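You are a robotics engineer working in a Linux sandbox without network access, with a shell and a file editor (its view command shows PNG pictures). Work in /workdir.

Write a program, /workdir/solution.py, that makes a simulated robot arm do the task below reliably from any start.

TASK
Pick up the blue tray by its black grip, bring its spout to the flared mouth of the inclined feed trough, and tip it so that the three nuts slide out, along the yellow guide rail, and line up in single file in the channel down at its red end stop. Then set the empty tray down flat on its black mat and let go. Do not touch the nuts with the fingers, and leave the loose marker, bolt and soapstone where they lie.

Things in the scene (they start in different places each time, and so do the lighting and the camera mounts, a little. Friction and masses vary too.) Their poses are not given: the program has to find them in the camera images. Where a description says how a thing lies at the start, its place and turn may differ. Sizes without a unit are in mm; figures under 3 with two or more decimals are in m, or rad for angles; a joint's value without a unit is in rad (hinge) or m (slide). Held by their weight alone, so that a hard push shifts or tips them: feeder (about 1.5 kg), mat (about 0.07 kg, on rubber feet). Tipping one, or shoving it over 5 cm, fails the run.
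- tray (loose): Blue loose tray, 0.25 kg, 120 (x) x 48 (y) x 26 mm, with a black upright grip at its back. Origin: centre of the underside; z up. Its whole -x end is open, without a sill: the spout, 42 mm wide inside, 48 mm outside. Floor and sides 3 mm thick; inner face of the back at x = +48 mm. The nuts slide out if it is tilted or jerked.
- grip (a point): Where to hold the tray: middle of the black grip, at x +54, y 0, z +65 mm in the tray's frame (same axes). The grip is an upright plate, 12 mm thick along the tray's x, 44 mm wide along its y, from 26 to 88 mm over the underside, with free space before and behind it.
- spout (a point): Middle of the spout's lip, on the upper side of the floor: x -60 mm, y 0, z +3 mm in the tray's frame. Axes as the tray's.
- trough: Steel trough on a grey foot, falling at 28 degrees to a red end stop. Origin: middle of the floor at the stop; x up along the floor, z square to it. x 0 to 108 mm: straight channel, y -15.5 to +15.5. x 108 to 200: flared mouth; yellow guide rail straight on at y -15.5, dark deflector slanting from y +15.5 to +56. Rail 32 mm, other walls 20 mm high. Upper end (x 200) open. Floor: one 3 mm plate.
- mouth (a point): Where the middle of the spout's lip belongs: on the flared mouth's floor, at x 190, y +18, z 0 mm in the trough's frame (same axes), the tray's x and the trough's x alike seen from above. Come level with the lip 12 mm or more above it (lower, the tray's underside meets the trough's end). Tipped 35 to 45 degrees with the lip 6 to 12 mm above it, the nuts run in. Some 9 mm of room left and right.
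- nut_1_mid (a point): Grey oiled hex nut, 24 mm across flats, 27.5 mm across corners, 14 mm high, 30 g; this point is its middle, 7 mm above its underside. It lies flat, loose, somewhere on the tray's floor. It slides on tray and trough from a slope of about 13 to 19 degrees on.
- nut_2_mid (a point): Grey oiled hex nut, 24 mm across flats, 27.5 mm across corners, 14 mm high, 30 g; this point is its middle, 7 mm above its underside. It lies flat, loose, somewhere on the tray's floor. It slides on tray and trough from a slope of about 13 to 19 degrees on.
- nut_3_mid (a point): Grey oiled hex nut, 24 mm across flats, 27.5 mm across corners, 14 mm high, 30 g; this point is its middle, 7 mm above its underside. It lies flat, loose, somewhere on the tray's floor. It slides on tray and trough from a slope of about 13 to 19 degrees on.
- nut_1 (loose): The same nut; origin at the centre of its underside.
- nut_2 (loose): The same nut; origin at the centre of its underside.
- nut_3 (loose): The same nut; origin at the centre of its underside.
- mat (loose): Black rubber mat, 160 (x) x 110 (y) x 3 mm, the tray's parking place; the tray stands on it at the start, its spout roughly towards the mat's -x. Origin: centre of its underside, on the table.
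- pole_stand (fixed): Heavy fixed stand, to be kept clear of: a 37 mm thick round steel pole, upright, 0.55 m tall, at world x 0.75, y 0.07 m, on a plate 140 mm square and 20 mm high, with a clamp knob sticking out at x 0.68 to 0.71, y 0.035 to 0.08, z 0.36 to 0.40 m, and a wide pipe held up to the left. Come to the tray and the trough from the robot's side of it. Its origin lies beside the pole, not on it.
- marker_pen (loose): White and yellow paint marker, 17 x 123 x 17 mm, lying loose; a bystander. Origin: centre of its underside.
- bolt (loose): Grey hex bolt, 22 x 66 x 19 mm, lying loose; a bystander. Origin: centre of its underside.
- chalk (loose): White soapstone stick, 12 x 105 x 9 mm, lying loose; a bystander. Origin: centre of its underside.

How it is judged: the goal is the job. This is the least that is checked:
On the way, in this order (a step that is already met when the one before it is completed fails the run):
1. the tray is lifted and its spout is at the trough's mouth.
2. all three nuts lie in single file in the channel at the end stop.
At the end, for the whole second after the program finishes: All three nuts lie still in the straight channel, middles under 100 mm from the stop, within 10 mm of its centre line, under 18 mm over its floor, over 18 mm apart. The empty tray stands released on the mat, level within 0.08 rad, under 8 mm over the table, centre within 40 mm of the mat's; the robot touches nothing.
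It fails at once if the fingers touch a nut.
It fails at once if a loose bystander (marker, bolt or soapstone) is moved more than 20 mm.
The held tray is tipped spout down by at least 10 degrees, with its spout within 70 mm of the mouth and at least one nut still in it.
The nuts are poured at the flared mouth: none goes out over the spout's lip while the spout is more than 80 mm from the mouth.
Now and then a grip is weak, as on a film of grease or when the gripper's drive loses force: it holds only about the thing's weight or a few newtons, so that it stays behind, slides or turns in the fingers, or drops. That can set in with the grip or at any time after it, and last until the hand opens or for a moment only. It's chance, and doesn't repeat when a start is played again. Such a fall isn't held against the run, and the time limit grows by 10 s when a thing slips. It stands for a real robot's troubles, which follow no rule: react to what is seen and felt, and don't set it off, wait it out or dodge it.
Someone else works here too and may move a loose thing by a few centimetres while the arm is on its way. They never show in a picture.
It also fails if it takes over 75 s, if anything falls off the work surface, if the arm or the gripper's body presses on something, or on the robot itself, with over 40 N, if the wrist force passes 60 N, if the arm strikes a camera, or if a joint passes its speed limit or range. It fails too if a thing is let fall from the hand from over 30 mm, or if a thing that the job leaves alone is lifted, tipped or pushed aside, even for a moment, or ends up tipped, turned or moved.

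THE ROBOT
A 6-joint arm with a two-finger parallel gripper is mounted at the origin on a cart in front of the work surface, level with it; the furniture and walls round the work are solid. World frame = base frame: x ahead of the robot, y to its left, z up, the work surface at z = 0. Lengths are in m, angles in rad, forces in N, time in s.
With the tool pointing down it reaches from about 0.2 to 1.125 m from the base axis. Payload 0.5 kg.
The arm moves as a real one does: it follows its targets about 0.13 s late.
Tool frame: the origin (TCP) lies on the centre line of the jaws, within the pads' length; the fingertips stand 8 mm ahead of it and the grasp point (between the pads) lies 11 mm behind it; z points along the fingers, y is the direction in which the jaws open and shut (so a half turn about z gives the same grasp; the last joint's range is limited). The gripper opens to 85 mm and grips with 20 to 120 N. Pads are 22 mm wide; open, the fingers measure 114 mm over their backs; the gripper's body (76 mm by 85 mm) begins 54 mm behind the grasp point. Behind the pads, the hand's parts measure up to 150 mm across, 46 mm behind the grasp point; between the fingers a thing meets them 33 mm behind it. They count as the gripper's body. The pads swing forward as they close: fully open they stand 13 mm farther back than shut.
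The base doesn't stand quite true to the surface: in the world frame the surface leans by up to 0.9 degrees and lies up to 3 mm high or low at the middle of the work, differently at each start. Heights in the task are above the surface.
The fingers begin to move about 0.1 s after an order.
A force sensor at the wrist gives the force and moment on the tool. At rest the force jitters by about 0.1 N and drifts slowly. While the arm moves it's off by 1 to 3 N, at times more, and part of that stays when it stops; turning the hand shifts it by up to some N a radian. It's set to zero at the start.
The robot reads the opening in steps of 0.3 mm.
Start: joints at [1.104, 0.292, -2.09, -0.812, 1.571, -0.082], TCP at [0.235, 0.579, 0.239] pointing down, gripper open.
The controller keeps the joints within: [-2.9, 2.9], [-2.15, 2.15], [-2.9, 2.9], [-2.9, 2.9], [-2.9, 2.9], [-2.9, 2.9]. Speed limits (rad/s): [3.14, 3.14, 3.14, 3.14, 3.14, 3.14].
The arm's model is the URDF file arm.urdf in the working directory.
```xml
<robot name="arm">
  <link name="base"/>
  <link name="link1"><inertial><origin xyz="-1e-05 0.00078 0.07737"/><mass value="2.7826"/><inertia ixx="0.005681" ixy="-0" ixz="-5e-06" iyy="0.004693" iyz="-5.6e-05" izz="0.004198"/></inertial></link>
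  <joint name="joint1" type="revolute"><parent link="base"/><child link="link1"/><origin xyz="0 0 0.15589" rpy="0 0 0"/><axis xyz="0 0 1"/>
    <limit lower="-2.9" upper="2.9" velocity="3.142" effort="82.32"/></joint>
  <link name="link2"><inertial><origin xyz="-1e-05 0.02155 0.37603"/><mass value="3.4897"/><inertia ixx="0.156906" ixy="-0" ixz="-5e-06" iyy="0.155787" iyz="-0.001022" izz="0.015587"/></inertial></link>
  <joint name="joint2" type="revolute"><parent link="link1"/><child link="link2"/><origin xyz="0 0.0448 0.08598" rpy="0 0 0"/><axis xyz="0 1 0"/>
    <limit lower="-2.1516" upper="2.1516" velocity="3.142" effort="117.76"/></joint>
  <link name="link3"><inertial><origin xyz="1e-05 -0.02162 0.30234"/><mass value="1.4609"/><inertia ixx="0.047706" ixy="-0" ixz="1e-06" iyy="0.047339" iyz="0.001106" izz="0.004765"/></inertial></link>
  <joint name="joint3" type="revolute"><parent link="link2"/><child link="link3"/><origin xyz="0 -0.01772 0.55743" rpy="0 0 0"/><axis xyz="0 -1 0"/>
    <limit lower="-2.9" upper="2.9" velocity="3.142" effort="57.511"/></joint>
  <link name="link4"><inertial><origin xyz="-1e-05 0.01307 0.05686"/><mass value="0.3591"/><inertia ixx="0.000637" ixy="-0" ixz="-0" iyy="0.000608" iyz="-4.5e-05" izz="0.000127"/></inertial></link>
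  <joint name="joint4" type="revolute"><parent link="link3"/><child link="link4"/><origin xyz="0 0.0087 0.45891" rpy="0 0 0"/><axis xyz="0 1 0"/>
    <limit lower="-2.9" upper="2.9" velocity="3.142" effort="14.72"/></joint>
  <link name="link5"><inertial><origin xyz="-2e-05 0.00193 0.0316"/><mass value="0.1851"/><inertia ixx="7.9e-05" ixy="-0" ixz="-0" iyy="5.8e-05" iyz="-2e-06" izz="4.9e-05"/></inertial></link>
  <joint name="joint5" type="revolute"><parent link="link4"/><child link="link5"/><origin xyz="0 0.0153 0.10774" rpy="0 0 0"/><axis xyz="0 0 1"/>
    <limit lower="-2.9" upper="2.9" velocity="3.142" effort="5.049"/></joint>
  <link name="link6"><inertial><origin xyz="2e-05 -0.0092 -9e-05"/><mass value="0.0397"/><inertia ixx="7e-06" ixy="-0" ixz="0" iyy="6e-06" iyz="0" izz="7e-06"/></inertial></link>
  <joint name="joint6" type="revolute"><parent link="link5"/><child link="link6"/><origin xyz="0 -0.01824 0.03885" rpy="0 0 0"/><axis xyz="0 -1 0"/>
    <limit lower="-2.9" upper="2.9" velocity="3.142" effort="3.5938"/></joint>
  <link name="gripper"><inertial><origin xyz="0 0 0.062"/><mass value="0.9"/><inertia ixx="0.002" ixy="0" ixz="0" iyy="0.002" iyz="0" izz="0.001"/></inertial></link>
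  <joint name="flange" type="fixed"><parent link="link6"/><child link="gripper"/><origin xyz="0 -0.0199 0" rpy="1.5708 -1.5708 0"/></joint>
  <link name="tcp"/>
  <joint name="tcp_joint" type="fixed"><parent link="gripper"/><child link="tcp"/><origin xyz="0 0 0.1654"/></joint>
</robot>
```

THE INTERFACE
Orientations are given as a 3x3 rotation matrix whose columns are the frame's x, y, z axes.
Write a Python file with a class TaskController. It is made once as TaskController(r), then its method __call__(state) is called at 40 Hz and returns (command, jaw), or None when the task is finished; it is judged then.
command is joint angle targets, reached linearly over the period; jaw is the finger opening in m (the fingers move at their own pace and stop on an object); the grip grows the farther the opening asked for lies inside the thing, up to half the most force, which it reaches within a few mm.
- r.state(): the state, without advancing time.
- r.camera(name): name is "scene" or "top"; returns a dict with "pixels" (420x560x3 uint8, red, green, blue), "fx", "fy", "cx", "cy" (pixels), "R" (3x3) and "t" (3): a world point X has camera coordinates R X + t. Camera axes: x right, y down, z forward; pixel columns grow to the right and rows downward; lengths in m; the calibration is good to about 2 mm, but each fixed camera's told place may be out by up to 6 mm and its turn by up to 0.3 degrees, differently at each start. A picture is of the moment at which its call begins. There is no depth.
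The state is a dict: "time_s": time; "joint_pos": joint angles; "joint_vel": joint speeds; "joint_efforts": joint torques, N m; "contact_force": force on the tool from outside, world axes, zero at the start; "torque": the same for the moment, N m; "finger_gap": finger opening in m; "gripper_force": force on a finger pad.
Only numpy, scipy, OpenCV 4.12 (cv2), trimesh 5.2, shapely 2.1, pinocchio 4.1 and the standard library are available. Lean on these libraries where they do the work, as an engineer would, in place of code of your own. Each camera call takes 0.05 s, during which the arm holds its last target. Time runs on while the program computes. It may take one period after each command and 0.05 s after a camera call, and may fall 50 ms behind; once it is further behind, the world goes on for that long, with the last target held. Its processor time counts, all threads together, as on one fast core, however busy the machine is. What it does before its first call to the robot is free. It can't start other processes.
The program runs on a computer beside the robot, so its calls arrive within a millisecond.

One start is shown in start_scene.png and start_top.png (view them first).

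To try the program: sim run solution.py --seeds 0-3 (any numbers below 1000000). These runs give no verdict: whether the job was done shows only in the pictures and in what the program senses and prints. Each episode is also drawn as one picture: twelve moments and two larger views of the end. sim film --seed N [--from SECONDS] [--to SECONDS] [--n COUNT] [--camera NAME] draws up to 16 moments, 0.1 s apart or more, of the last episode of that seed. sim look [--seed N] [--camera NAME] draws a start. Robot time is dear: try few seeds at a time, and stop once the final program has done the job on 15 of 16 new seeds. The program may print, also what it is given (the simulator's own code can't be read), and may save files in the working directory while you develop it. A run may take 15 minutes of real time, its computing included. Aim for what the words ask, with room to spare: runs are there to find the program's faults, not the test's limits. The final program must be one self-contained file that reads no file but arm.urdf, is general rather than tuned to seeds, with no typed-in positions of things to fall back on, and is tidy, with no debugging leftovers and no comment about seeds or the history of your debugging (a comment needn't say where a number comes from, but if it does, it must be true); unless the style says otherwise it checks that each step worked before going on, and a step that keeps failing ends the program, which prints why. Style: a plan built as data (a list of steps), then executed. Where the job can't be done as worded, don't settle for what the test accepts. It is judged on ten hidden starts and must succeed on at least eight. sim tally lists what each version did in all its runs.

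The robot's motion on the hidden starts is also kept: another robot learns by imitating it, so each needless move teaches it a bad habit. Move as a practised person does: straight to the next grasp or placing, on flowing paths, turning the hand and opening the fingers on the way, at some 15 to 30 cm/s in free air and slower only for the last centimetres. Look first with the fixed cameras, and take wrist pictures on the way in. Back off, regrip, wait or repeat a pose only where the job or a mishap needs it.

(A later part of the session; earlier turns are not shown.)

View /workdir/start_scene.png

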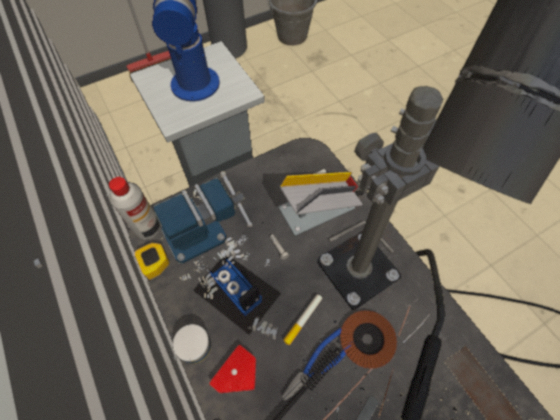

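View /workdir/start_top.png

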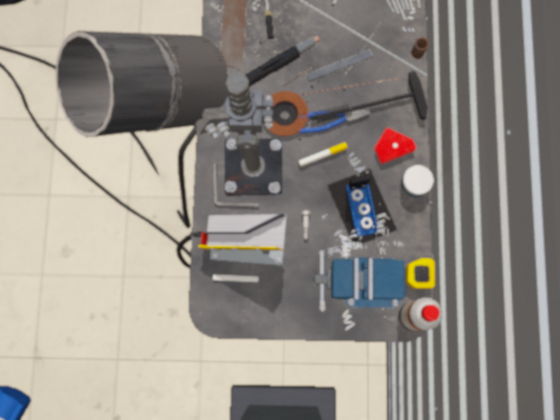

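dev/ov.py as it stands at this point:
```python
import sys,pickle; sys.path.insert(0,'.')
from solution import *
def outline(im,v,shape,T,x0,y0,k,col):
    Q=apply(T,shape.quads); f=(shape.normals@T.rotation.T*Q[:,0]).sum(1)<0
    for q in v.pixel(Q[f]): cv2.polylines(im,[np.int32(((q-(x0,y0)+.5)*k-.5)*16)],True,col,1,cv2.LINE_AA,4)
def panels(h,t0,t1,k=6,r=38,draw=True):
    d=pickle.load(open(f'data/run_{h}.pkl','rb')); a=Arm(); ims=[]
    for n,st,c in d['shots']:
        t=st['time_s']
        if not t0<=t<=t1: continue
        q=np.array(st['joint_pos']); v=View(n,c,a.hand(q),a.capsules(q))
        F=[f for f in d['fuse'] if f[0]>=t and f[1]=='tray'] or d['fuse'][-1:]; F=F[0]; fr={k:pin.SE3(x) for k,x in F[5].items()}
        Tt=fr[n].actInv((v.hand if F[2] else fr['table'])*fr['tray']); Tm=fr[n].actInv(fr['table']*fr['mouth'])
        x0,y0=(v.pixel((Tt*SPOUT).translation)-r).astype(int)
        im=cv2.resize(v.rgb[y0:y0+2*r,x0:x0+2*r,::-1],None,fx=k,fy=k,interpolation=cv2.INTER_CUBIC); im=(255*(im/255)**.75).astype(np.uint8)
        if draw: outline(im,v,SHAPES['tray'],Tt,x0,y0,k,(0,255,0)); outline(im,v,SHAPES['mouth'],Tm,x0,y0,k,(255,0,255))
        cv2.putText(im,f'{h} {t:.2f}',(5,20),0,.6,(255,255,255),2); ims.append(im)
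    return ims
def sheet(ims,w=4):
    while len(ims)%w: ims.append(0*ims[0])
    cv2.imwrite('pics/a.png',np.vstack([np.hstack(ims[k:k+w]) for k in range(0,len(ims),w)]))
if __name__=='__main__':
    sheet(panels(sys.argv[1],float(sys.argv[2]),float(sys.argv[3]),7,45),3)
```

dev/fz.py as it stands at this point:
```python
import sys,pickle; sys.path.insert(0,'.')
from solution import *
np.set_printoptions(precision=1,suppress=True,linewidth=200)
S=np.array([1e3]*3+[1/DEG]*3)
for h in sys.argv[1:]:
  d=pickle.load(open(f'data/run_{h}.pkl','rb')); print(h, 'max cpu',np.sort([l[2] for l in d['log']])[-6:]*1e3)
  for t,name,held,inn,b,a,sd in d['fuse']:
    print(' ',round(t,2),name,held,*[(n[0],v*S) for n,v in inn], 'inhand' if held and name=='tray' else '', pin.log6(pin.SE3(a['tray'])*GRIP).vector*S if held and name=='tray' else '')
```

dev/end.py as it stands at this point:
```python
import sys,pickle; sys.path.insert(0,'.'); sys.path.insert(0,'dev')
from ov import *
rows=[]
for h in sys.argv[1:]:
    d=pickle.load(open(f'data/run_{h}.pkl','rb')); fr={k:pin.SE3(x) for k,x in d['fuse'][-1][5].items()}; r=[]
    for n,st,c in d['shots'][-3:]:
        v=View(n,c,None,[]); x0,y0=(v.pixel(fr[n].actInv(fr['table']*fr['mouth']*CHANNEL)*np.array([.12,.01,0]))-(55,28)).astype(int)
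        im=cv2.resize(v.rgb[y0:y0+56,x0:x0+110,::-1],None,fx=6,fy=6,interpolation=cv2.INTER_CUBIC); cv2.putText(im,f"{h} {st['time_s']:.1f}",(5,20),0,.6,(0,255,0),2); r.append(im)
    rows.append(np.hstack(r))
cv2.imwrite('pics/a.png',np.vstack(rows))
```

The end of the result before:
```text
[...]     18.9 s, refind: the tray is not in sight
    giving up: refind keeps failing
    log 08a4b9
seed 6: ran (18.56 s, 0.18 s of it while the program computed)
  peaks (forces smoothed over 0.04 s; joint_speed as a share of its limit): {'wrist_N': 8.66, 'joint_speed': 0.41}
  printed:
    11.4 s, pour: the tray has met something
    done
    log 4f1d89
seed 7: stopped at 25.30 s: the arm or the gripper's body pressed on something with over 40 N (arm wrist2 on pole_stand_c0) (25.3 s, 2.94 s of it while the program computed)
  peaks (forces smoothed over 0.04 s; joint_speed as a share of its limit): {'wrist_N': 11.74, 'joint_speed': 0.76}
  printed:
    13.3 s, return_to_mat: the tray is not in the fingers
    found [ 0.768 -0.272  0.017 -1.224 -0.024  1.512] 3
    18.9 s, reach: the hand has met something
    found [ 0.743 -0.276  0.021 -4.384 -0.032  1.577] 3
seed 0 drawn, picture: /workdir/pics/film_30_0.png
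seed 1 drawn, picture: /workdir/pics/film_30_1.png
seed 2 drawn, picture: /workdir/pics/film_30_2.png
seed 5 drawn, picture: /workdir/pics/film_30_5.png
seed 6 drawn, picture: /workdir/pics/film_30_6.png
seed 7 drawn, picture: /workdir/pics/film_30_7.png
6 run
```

```bash
cd /workdir; cat > dev/last.py <<'E'
import sys,pickle; sys.path.insert(0,'.'); sys.path.insert(0,'dev')
from ov import *
ims=[]
for h in sys.argv[1:]:
    h,t=h.split(':'); d=pickle.load(open(f'data/run_{h}.pkl','rb'))
    for n in CAMERAS:
        _,st,c=min((s for s in d['shots'] if s[0]==n),key=lambda s:abs(s[1]['time_s']-float(t)))
        x0,y0=(220,110) if n=='top' else (150,150)
        im=cv2.resize(c['pixels'][y0:y0+190,x0:x0+210,::-1],None,fx=4,fy=4,interpolation=cv2.INTER_CUBIC); im=(255*(im/255)**.8).astype(np.uint8); cv2.putText(im,f"{h} {st['time_s']:.1f}",(5,20),0,.6,(0,255,0),2); ims.append(im)
sheet(ims,2)
E
python3 dev/last.py 7499b5:10.5 08a4b9:11; sim film --seed 7 --from 12.8 --to 25.3 --n 16; sim film --seed 2 --from 6.2 --to 7.7 --n 16
```

View /workdir/pics/a.png

View /workdir/pics/film_30_7.png

View /workdir/pics/film_30_2.png

```text
picture: /workdir/pics/part_1_7.png
picture: /workdir/pics/part_2_2.png
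```

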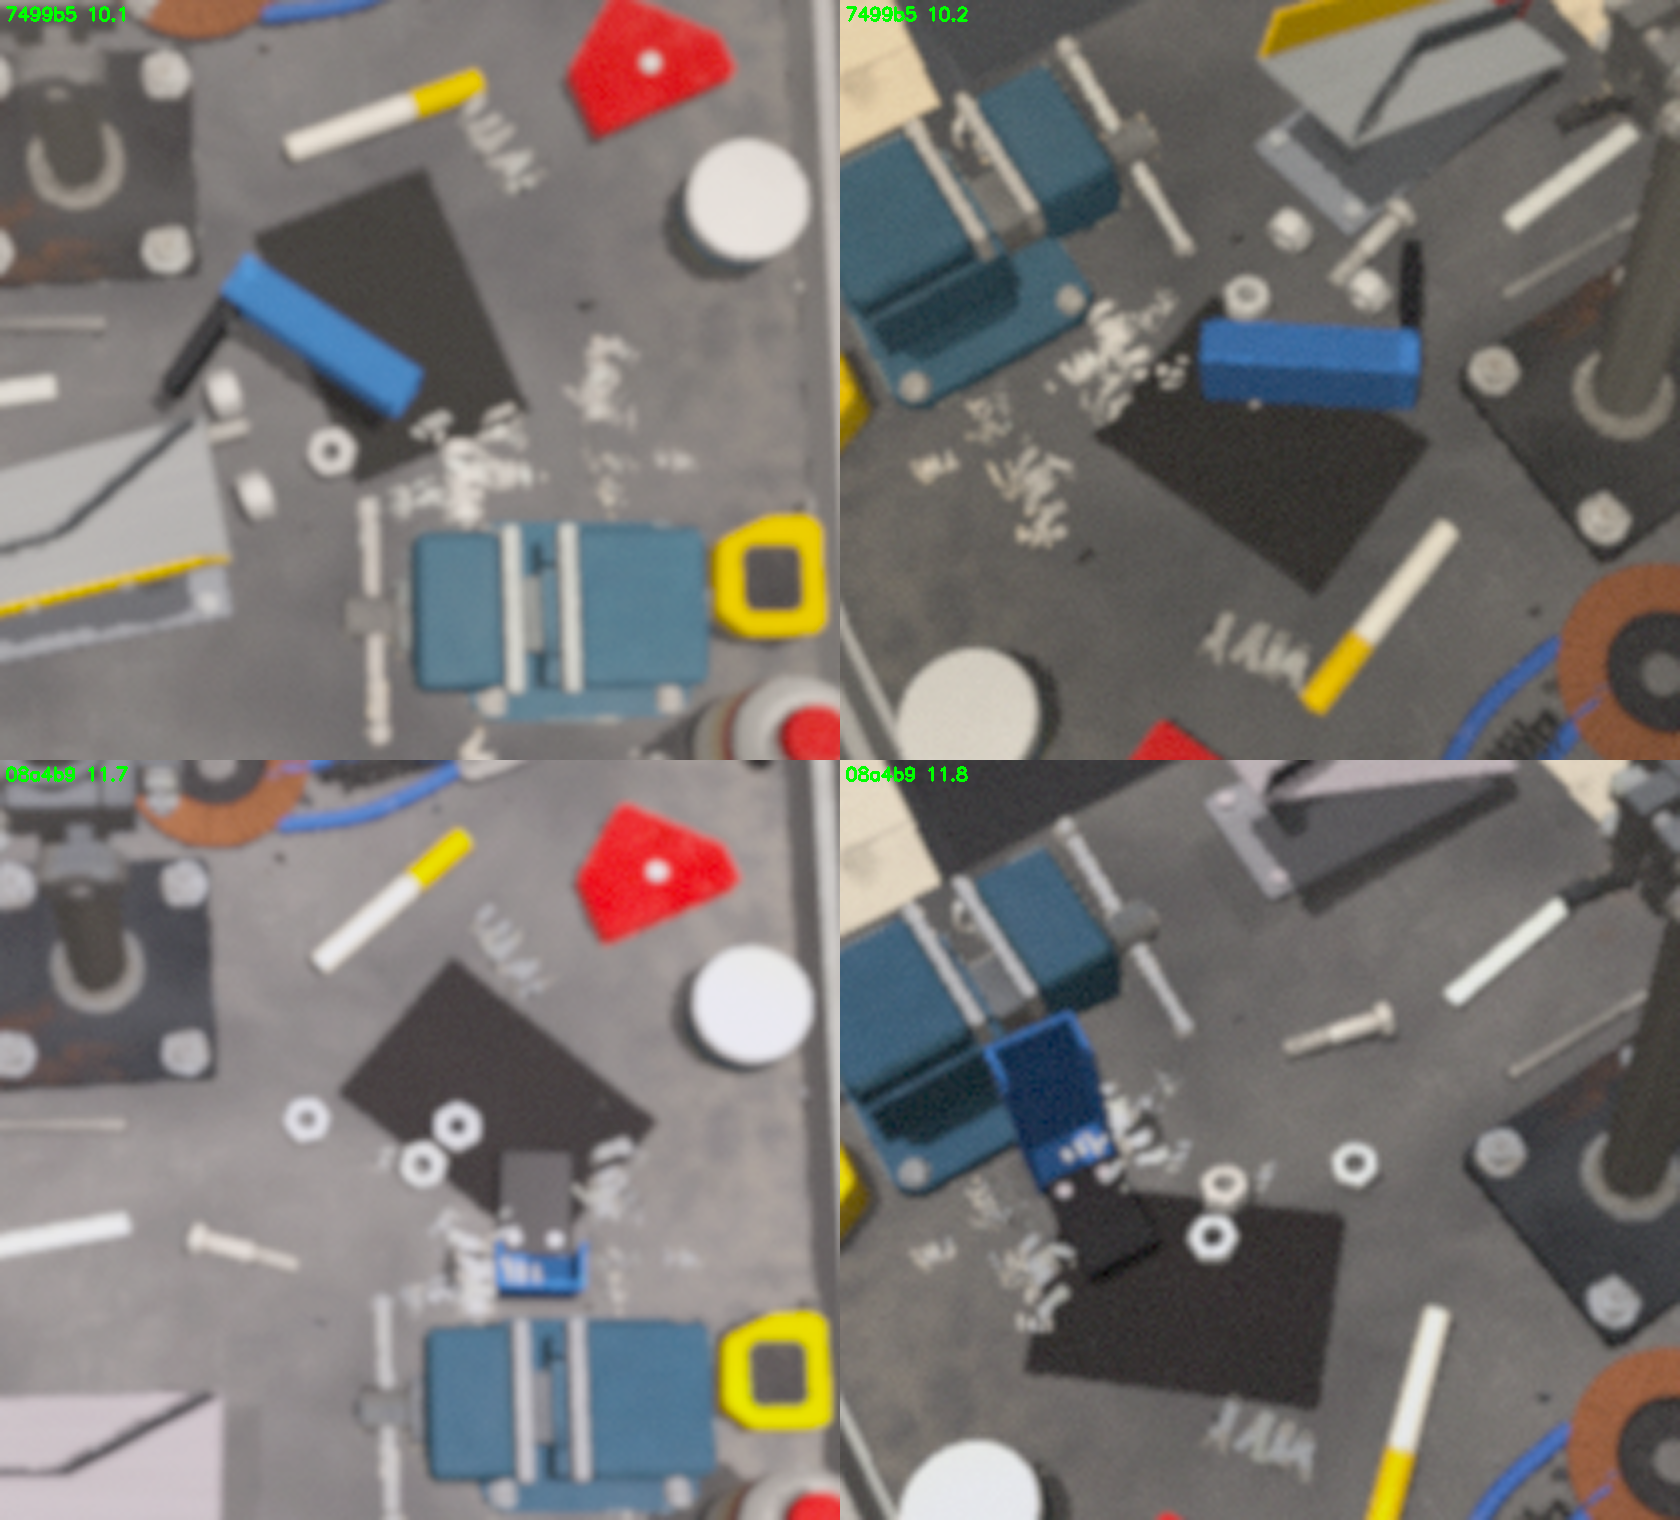

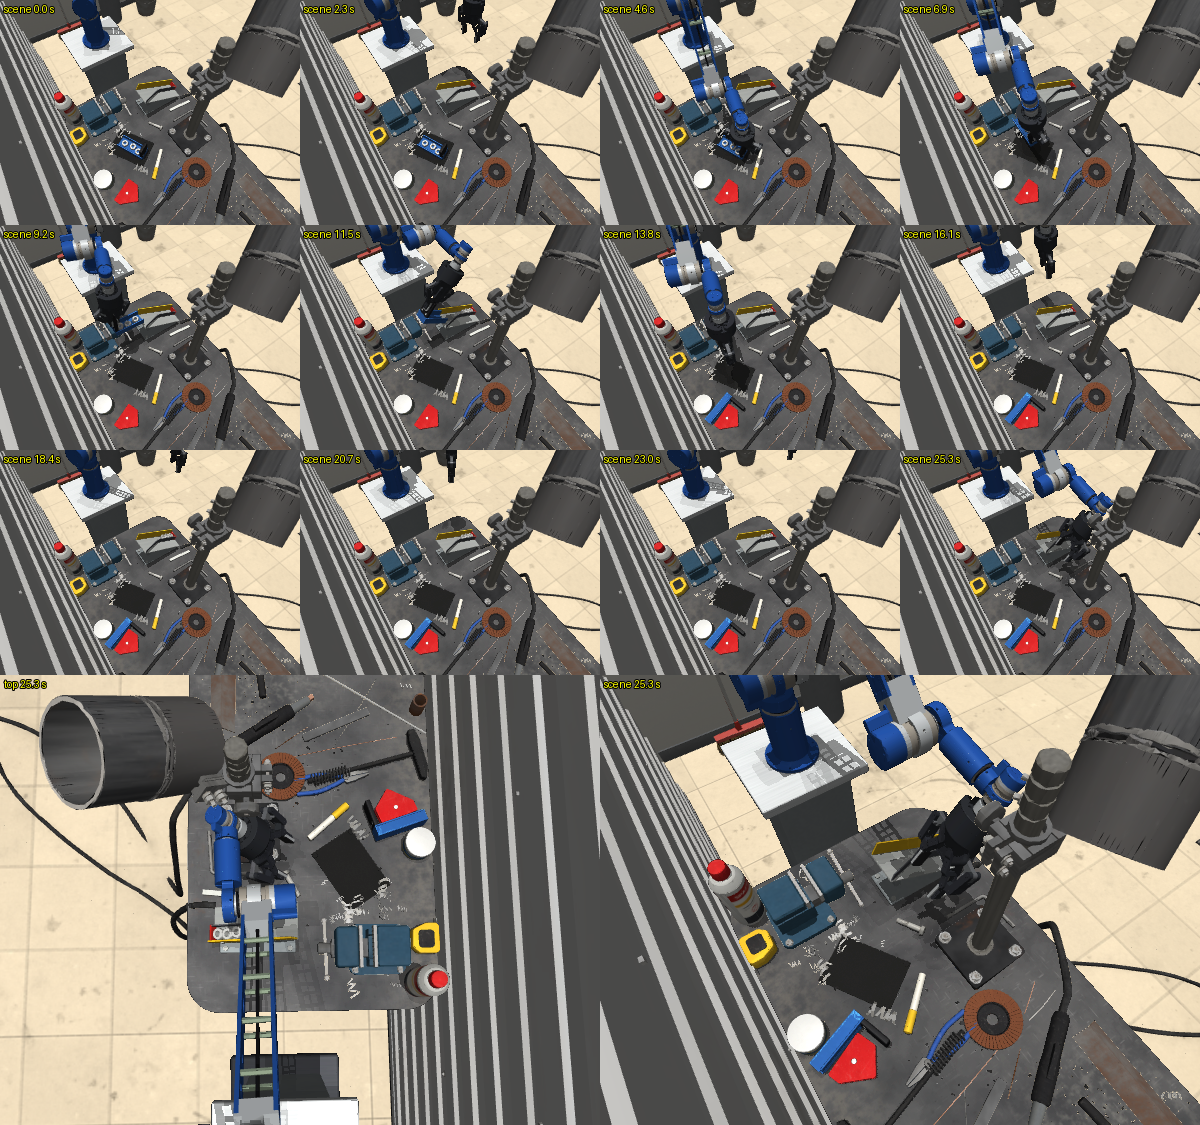

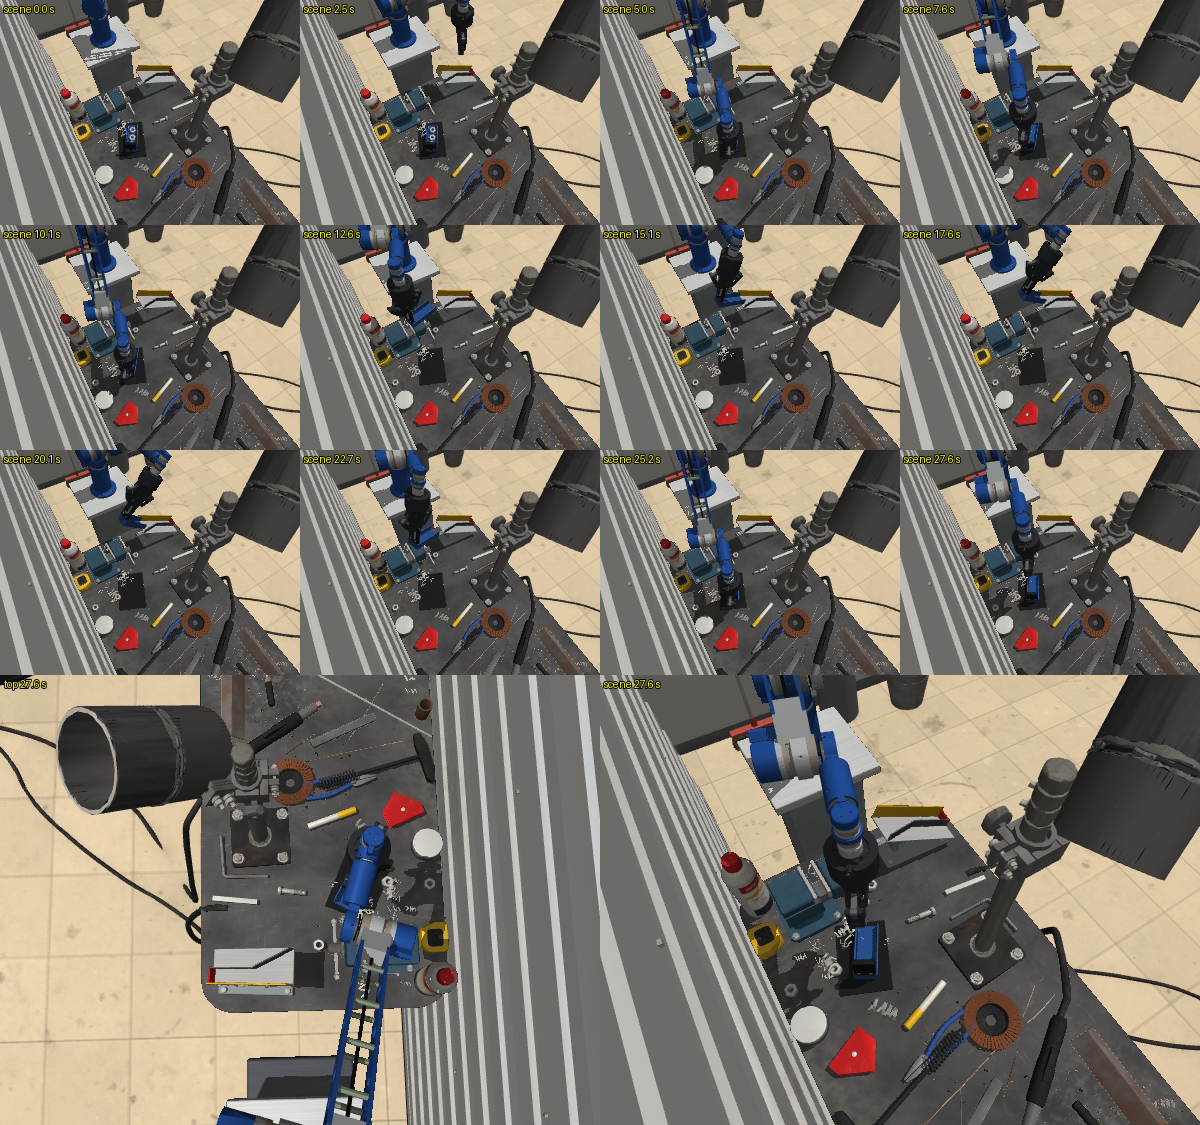

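```bash
cd /workdir; cat > dev/off4.py <<'E'
import sys,pickle,time,glob; sys.path.insert(0,'.'); sys.path.insert(0,'dev')
from ov import *
np.set_printoptions(precision=2,suppress=True,linewidth=200)
a=Arm(); ims=[]
for f in sorted(glob.glob('data/run_*.pkl')):
    d=pickle.load(open(f,'rb')); V=[]
    for n,st,c in d['shots']:
        q=np.array(st['joint_pos']); V.append((st['time_s'],View(n,c,a.hand(q),a.capsules(q))))
    w=World([v for t,v in V[:2]],np.zeros(3)); w.frames={k:pin.SE3(x) for k,x in d['fuse'][1][5].items()}
    t,v=[x for x in V if x[1].name=='top'][1]; name='mouth'
    s,b=(v.match(SHAPES[name],w.expected(name,v),r) for r in(1,20))
    print(f,round(t,1),f'{int(w.in_place(name,v))} v{s.visible:.2f} s{s.score:5.2f} r{s.gain/b.gain:5.2f}',v.pixel(b.frame.translation)-v.pixel(w.expected(name,v).translation))
    im=v.rgb[200:340,170:360,::-1].copy(); im[v.paint('yellow')[200:340,170:360]>0]=(255,0,255); im[v.free[200:340,170:360]==0]//=2
    ims.append(cv2.resize(im,None,fx=2.5,fy=2.5))
sheet(ims)
E
python3 dev/off4.py; python3 dev/plot.py 7499b5 5 8
```

View /workdir/pics/a.png

View /workdir/pics/b.png

```text
data/run_08a4b9.pkl 4.9 0 v0.98 s-0.05 r 1.00 [0. 0.]
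data/run_1ace77.pkl 4.9 1 v0.87 s 0.42 r 1.00 [0. 0.]
data/run_26d616.pkl 5.0 1 v1.00 s 0.23 r 0.95 [-2.05  0.  ]
data/run_4f1d89.pkl 5.0 1 v1.00 s 0.27 r 1.00 [-1.02  0.  ]
data/run_7499b5.pkl 4.8 1 v1.00 s 0.72 r 1.00 [-1.02  0.  ]
data/run_766c88.pkl 4.9 1 v1.00 s 0.64 r 1.00 [-1.02  0.  ]
data/run_9b5476.pkl 4.9 0 v0.97 s 0.10 r 1.00 [-1.02  0.  ]
data/run_f6267e.pkl 5.0 0 v1.00 s-0.93 r-2.06 [-10.25   6.15]
data/run_f68d2b.pkl 4.9 1 v1.00 s 0.64 r 1.00 [-1.02  0.  ]
data/run_fa23bb.pkl 5.0 1 v1.00 s 0.56 r 1.00 [-1.02  0.  ]
```

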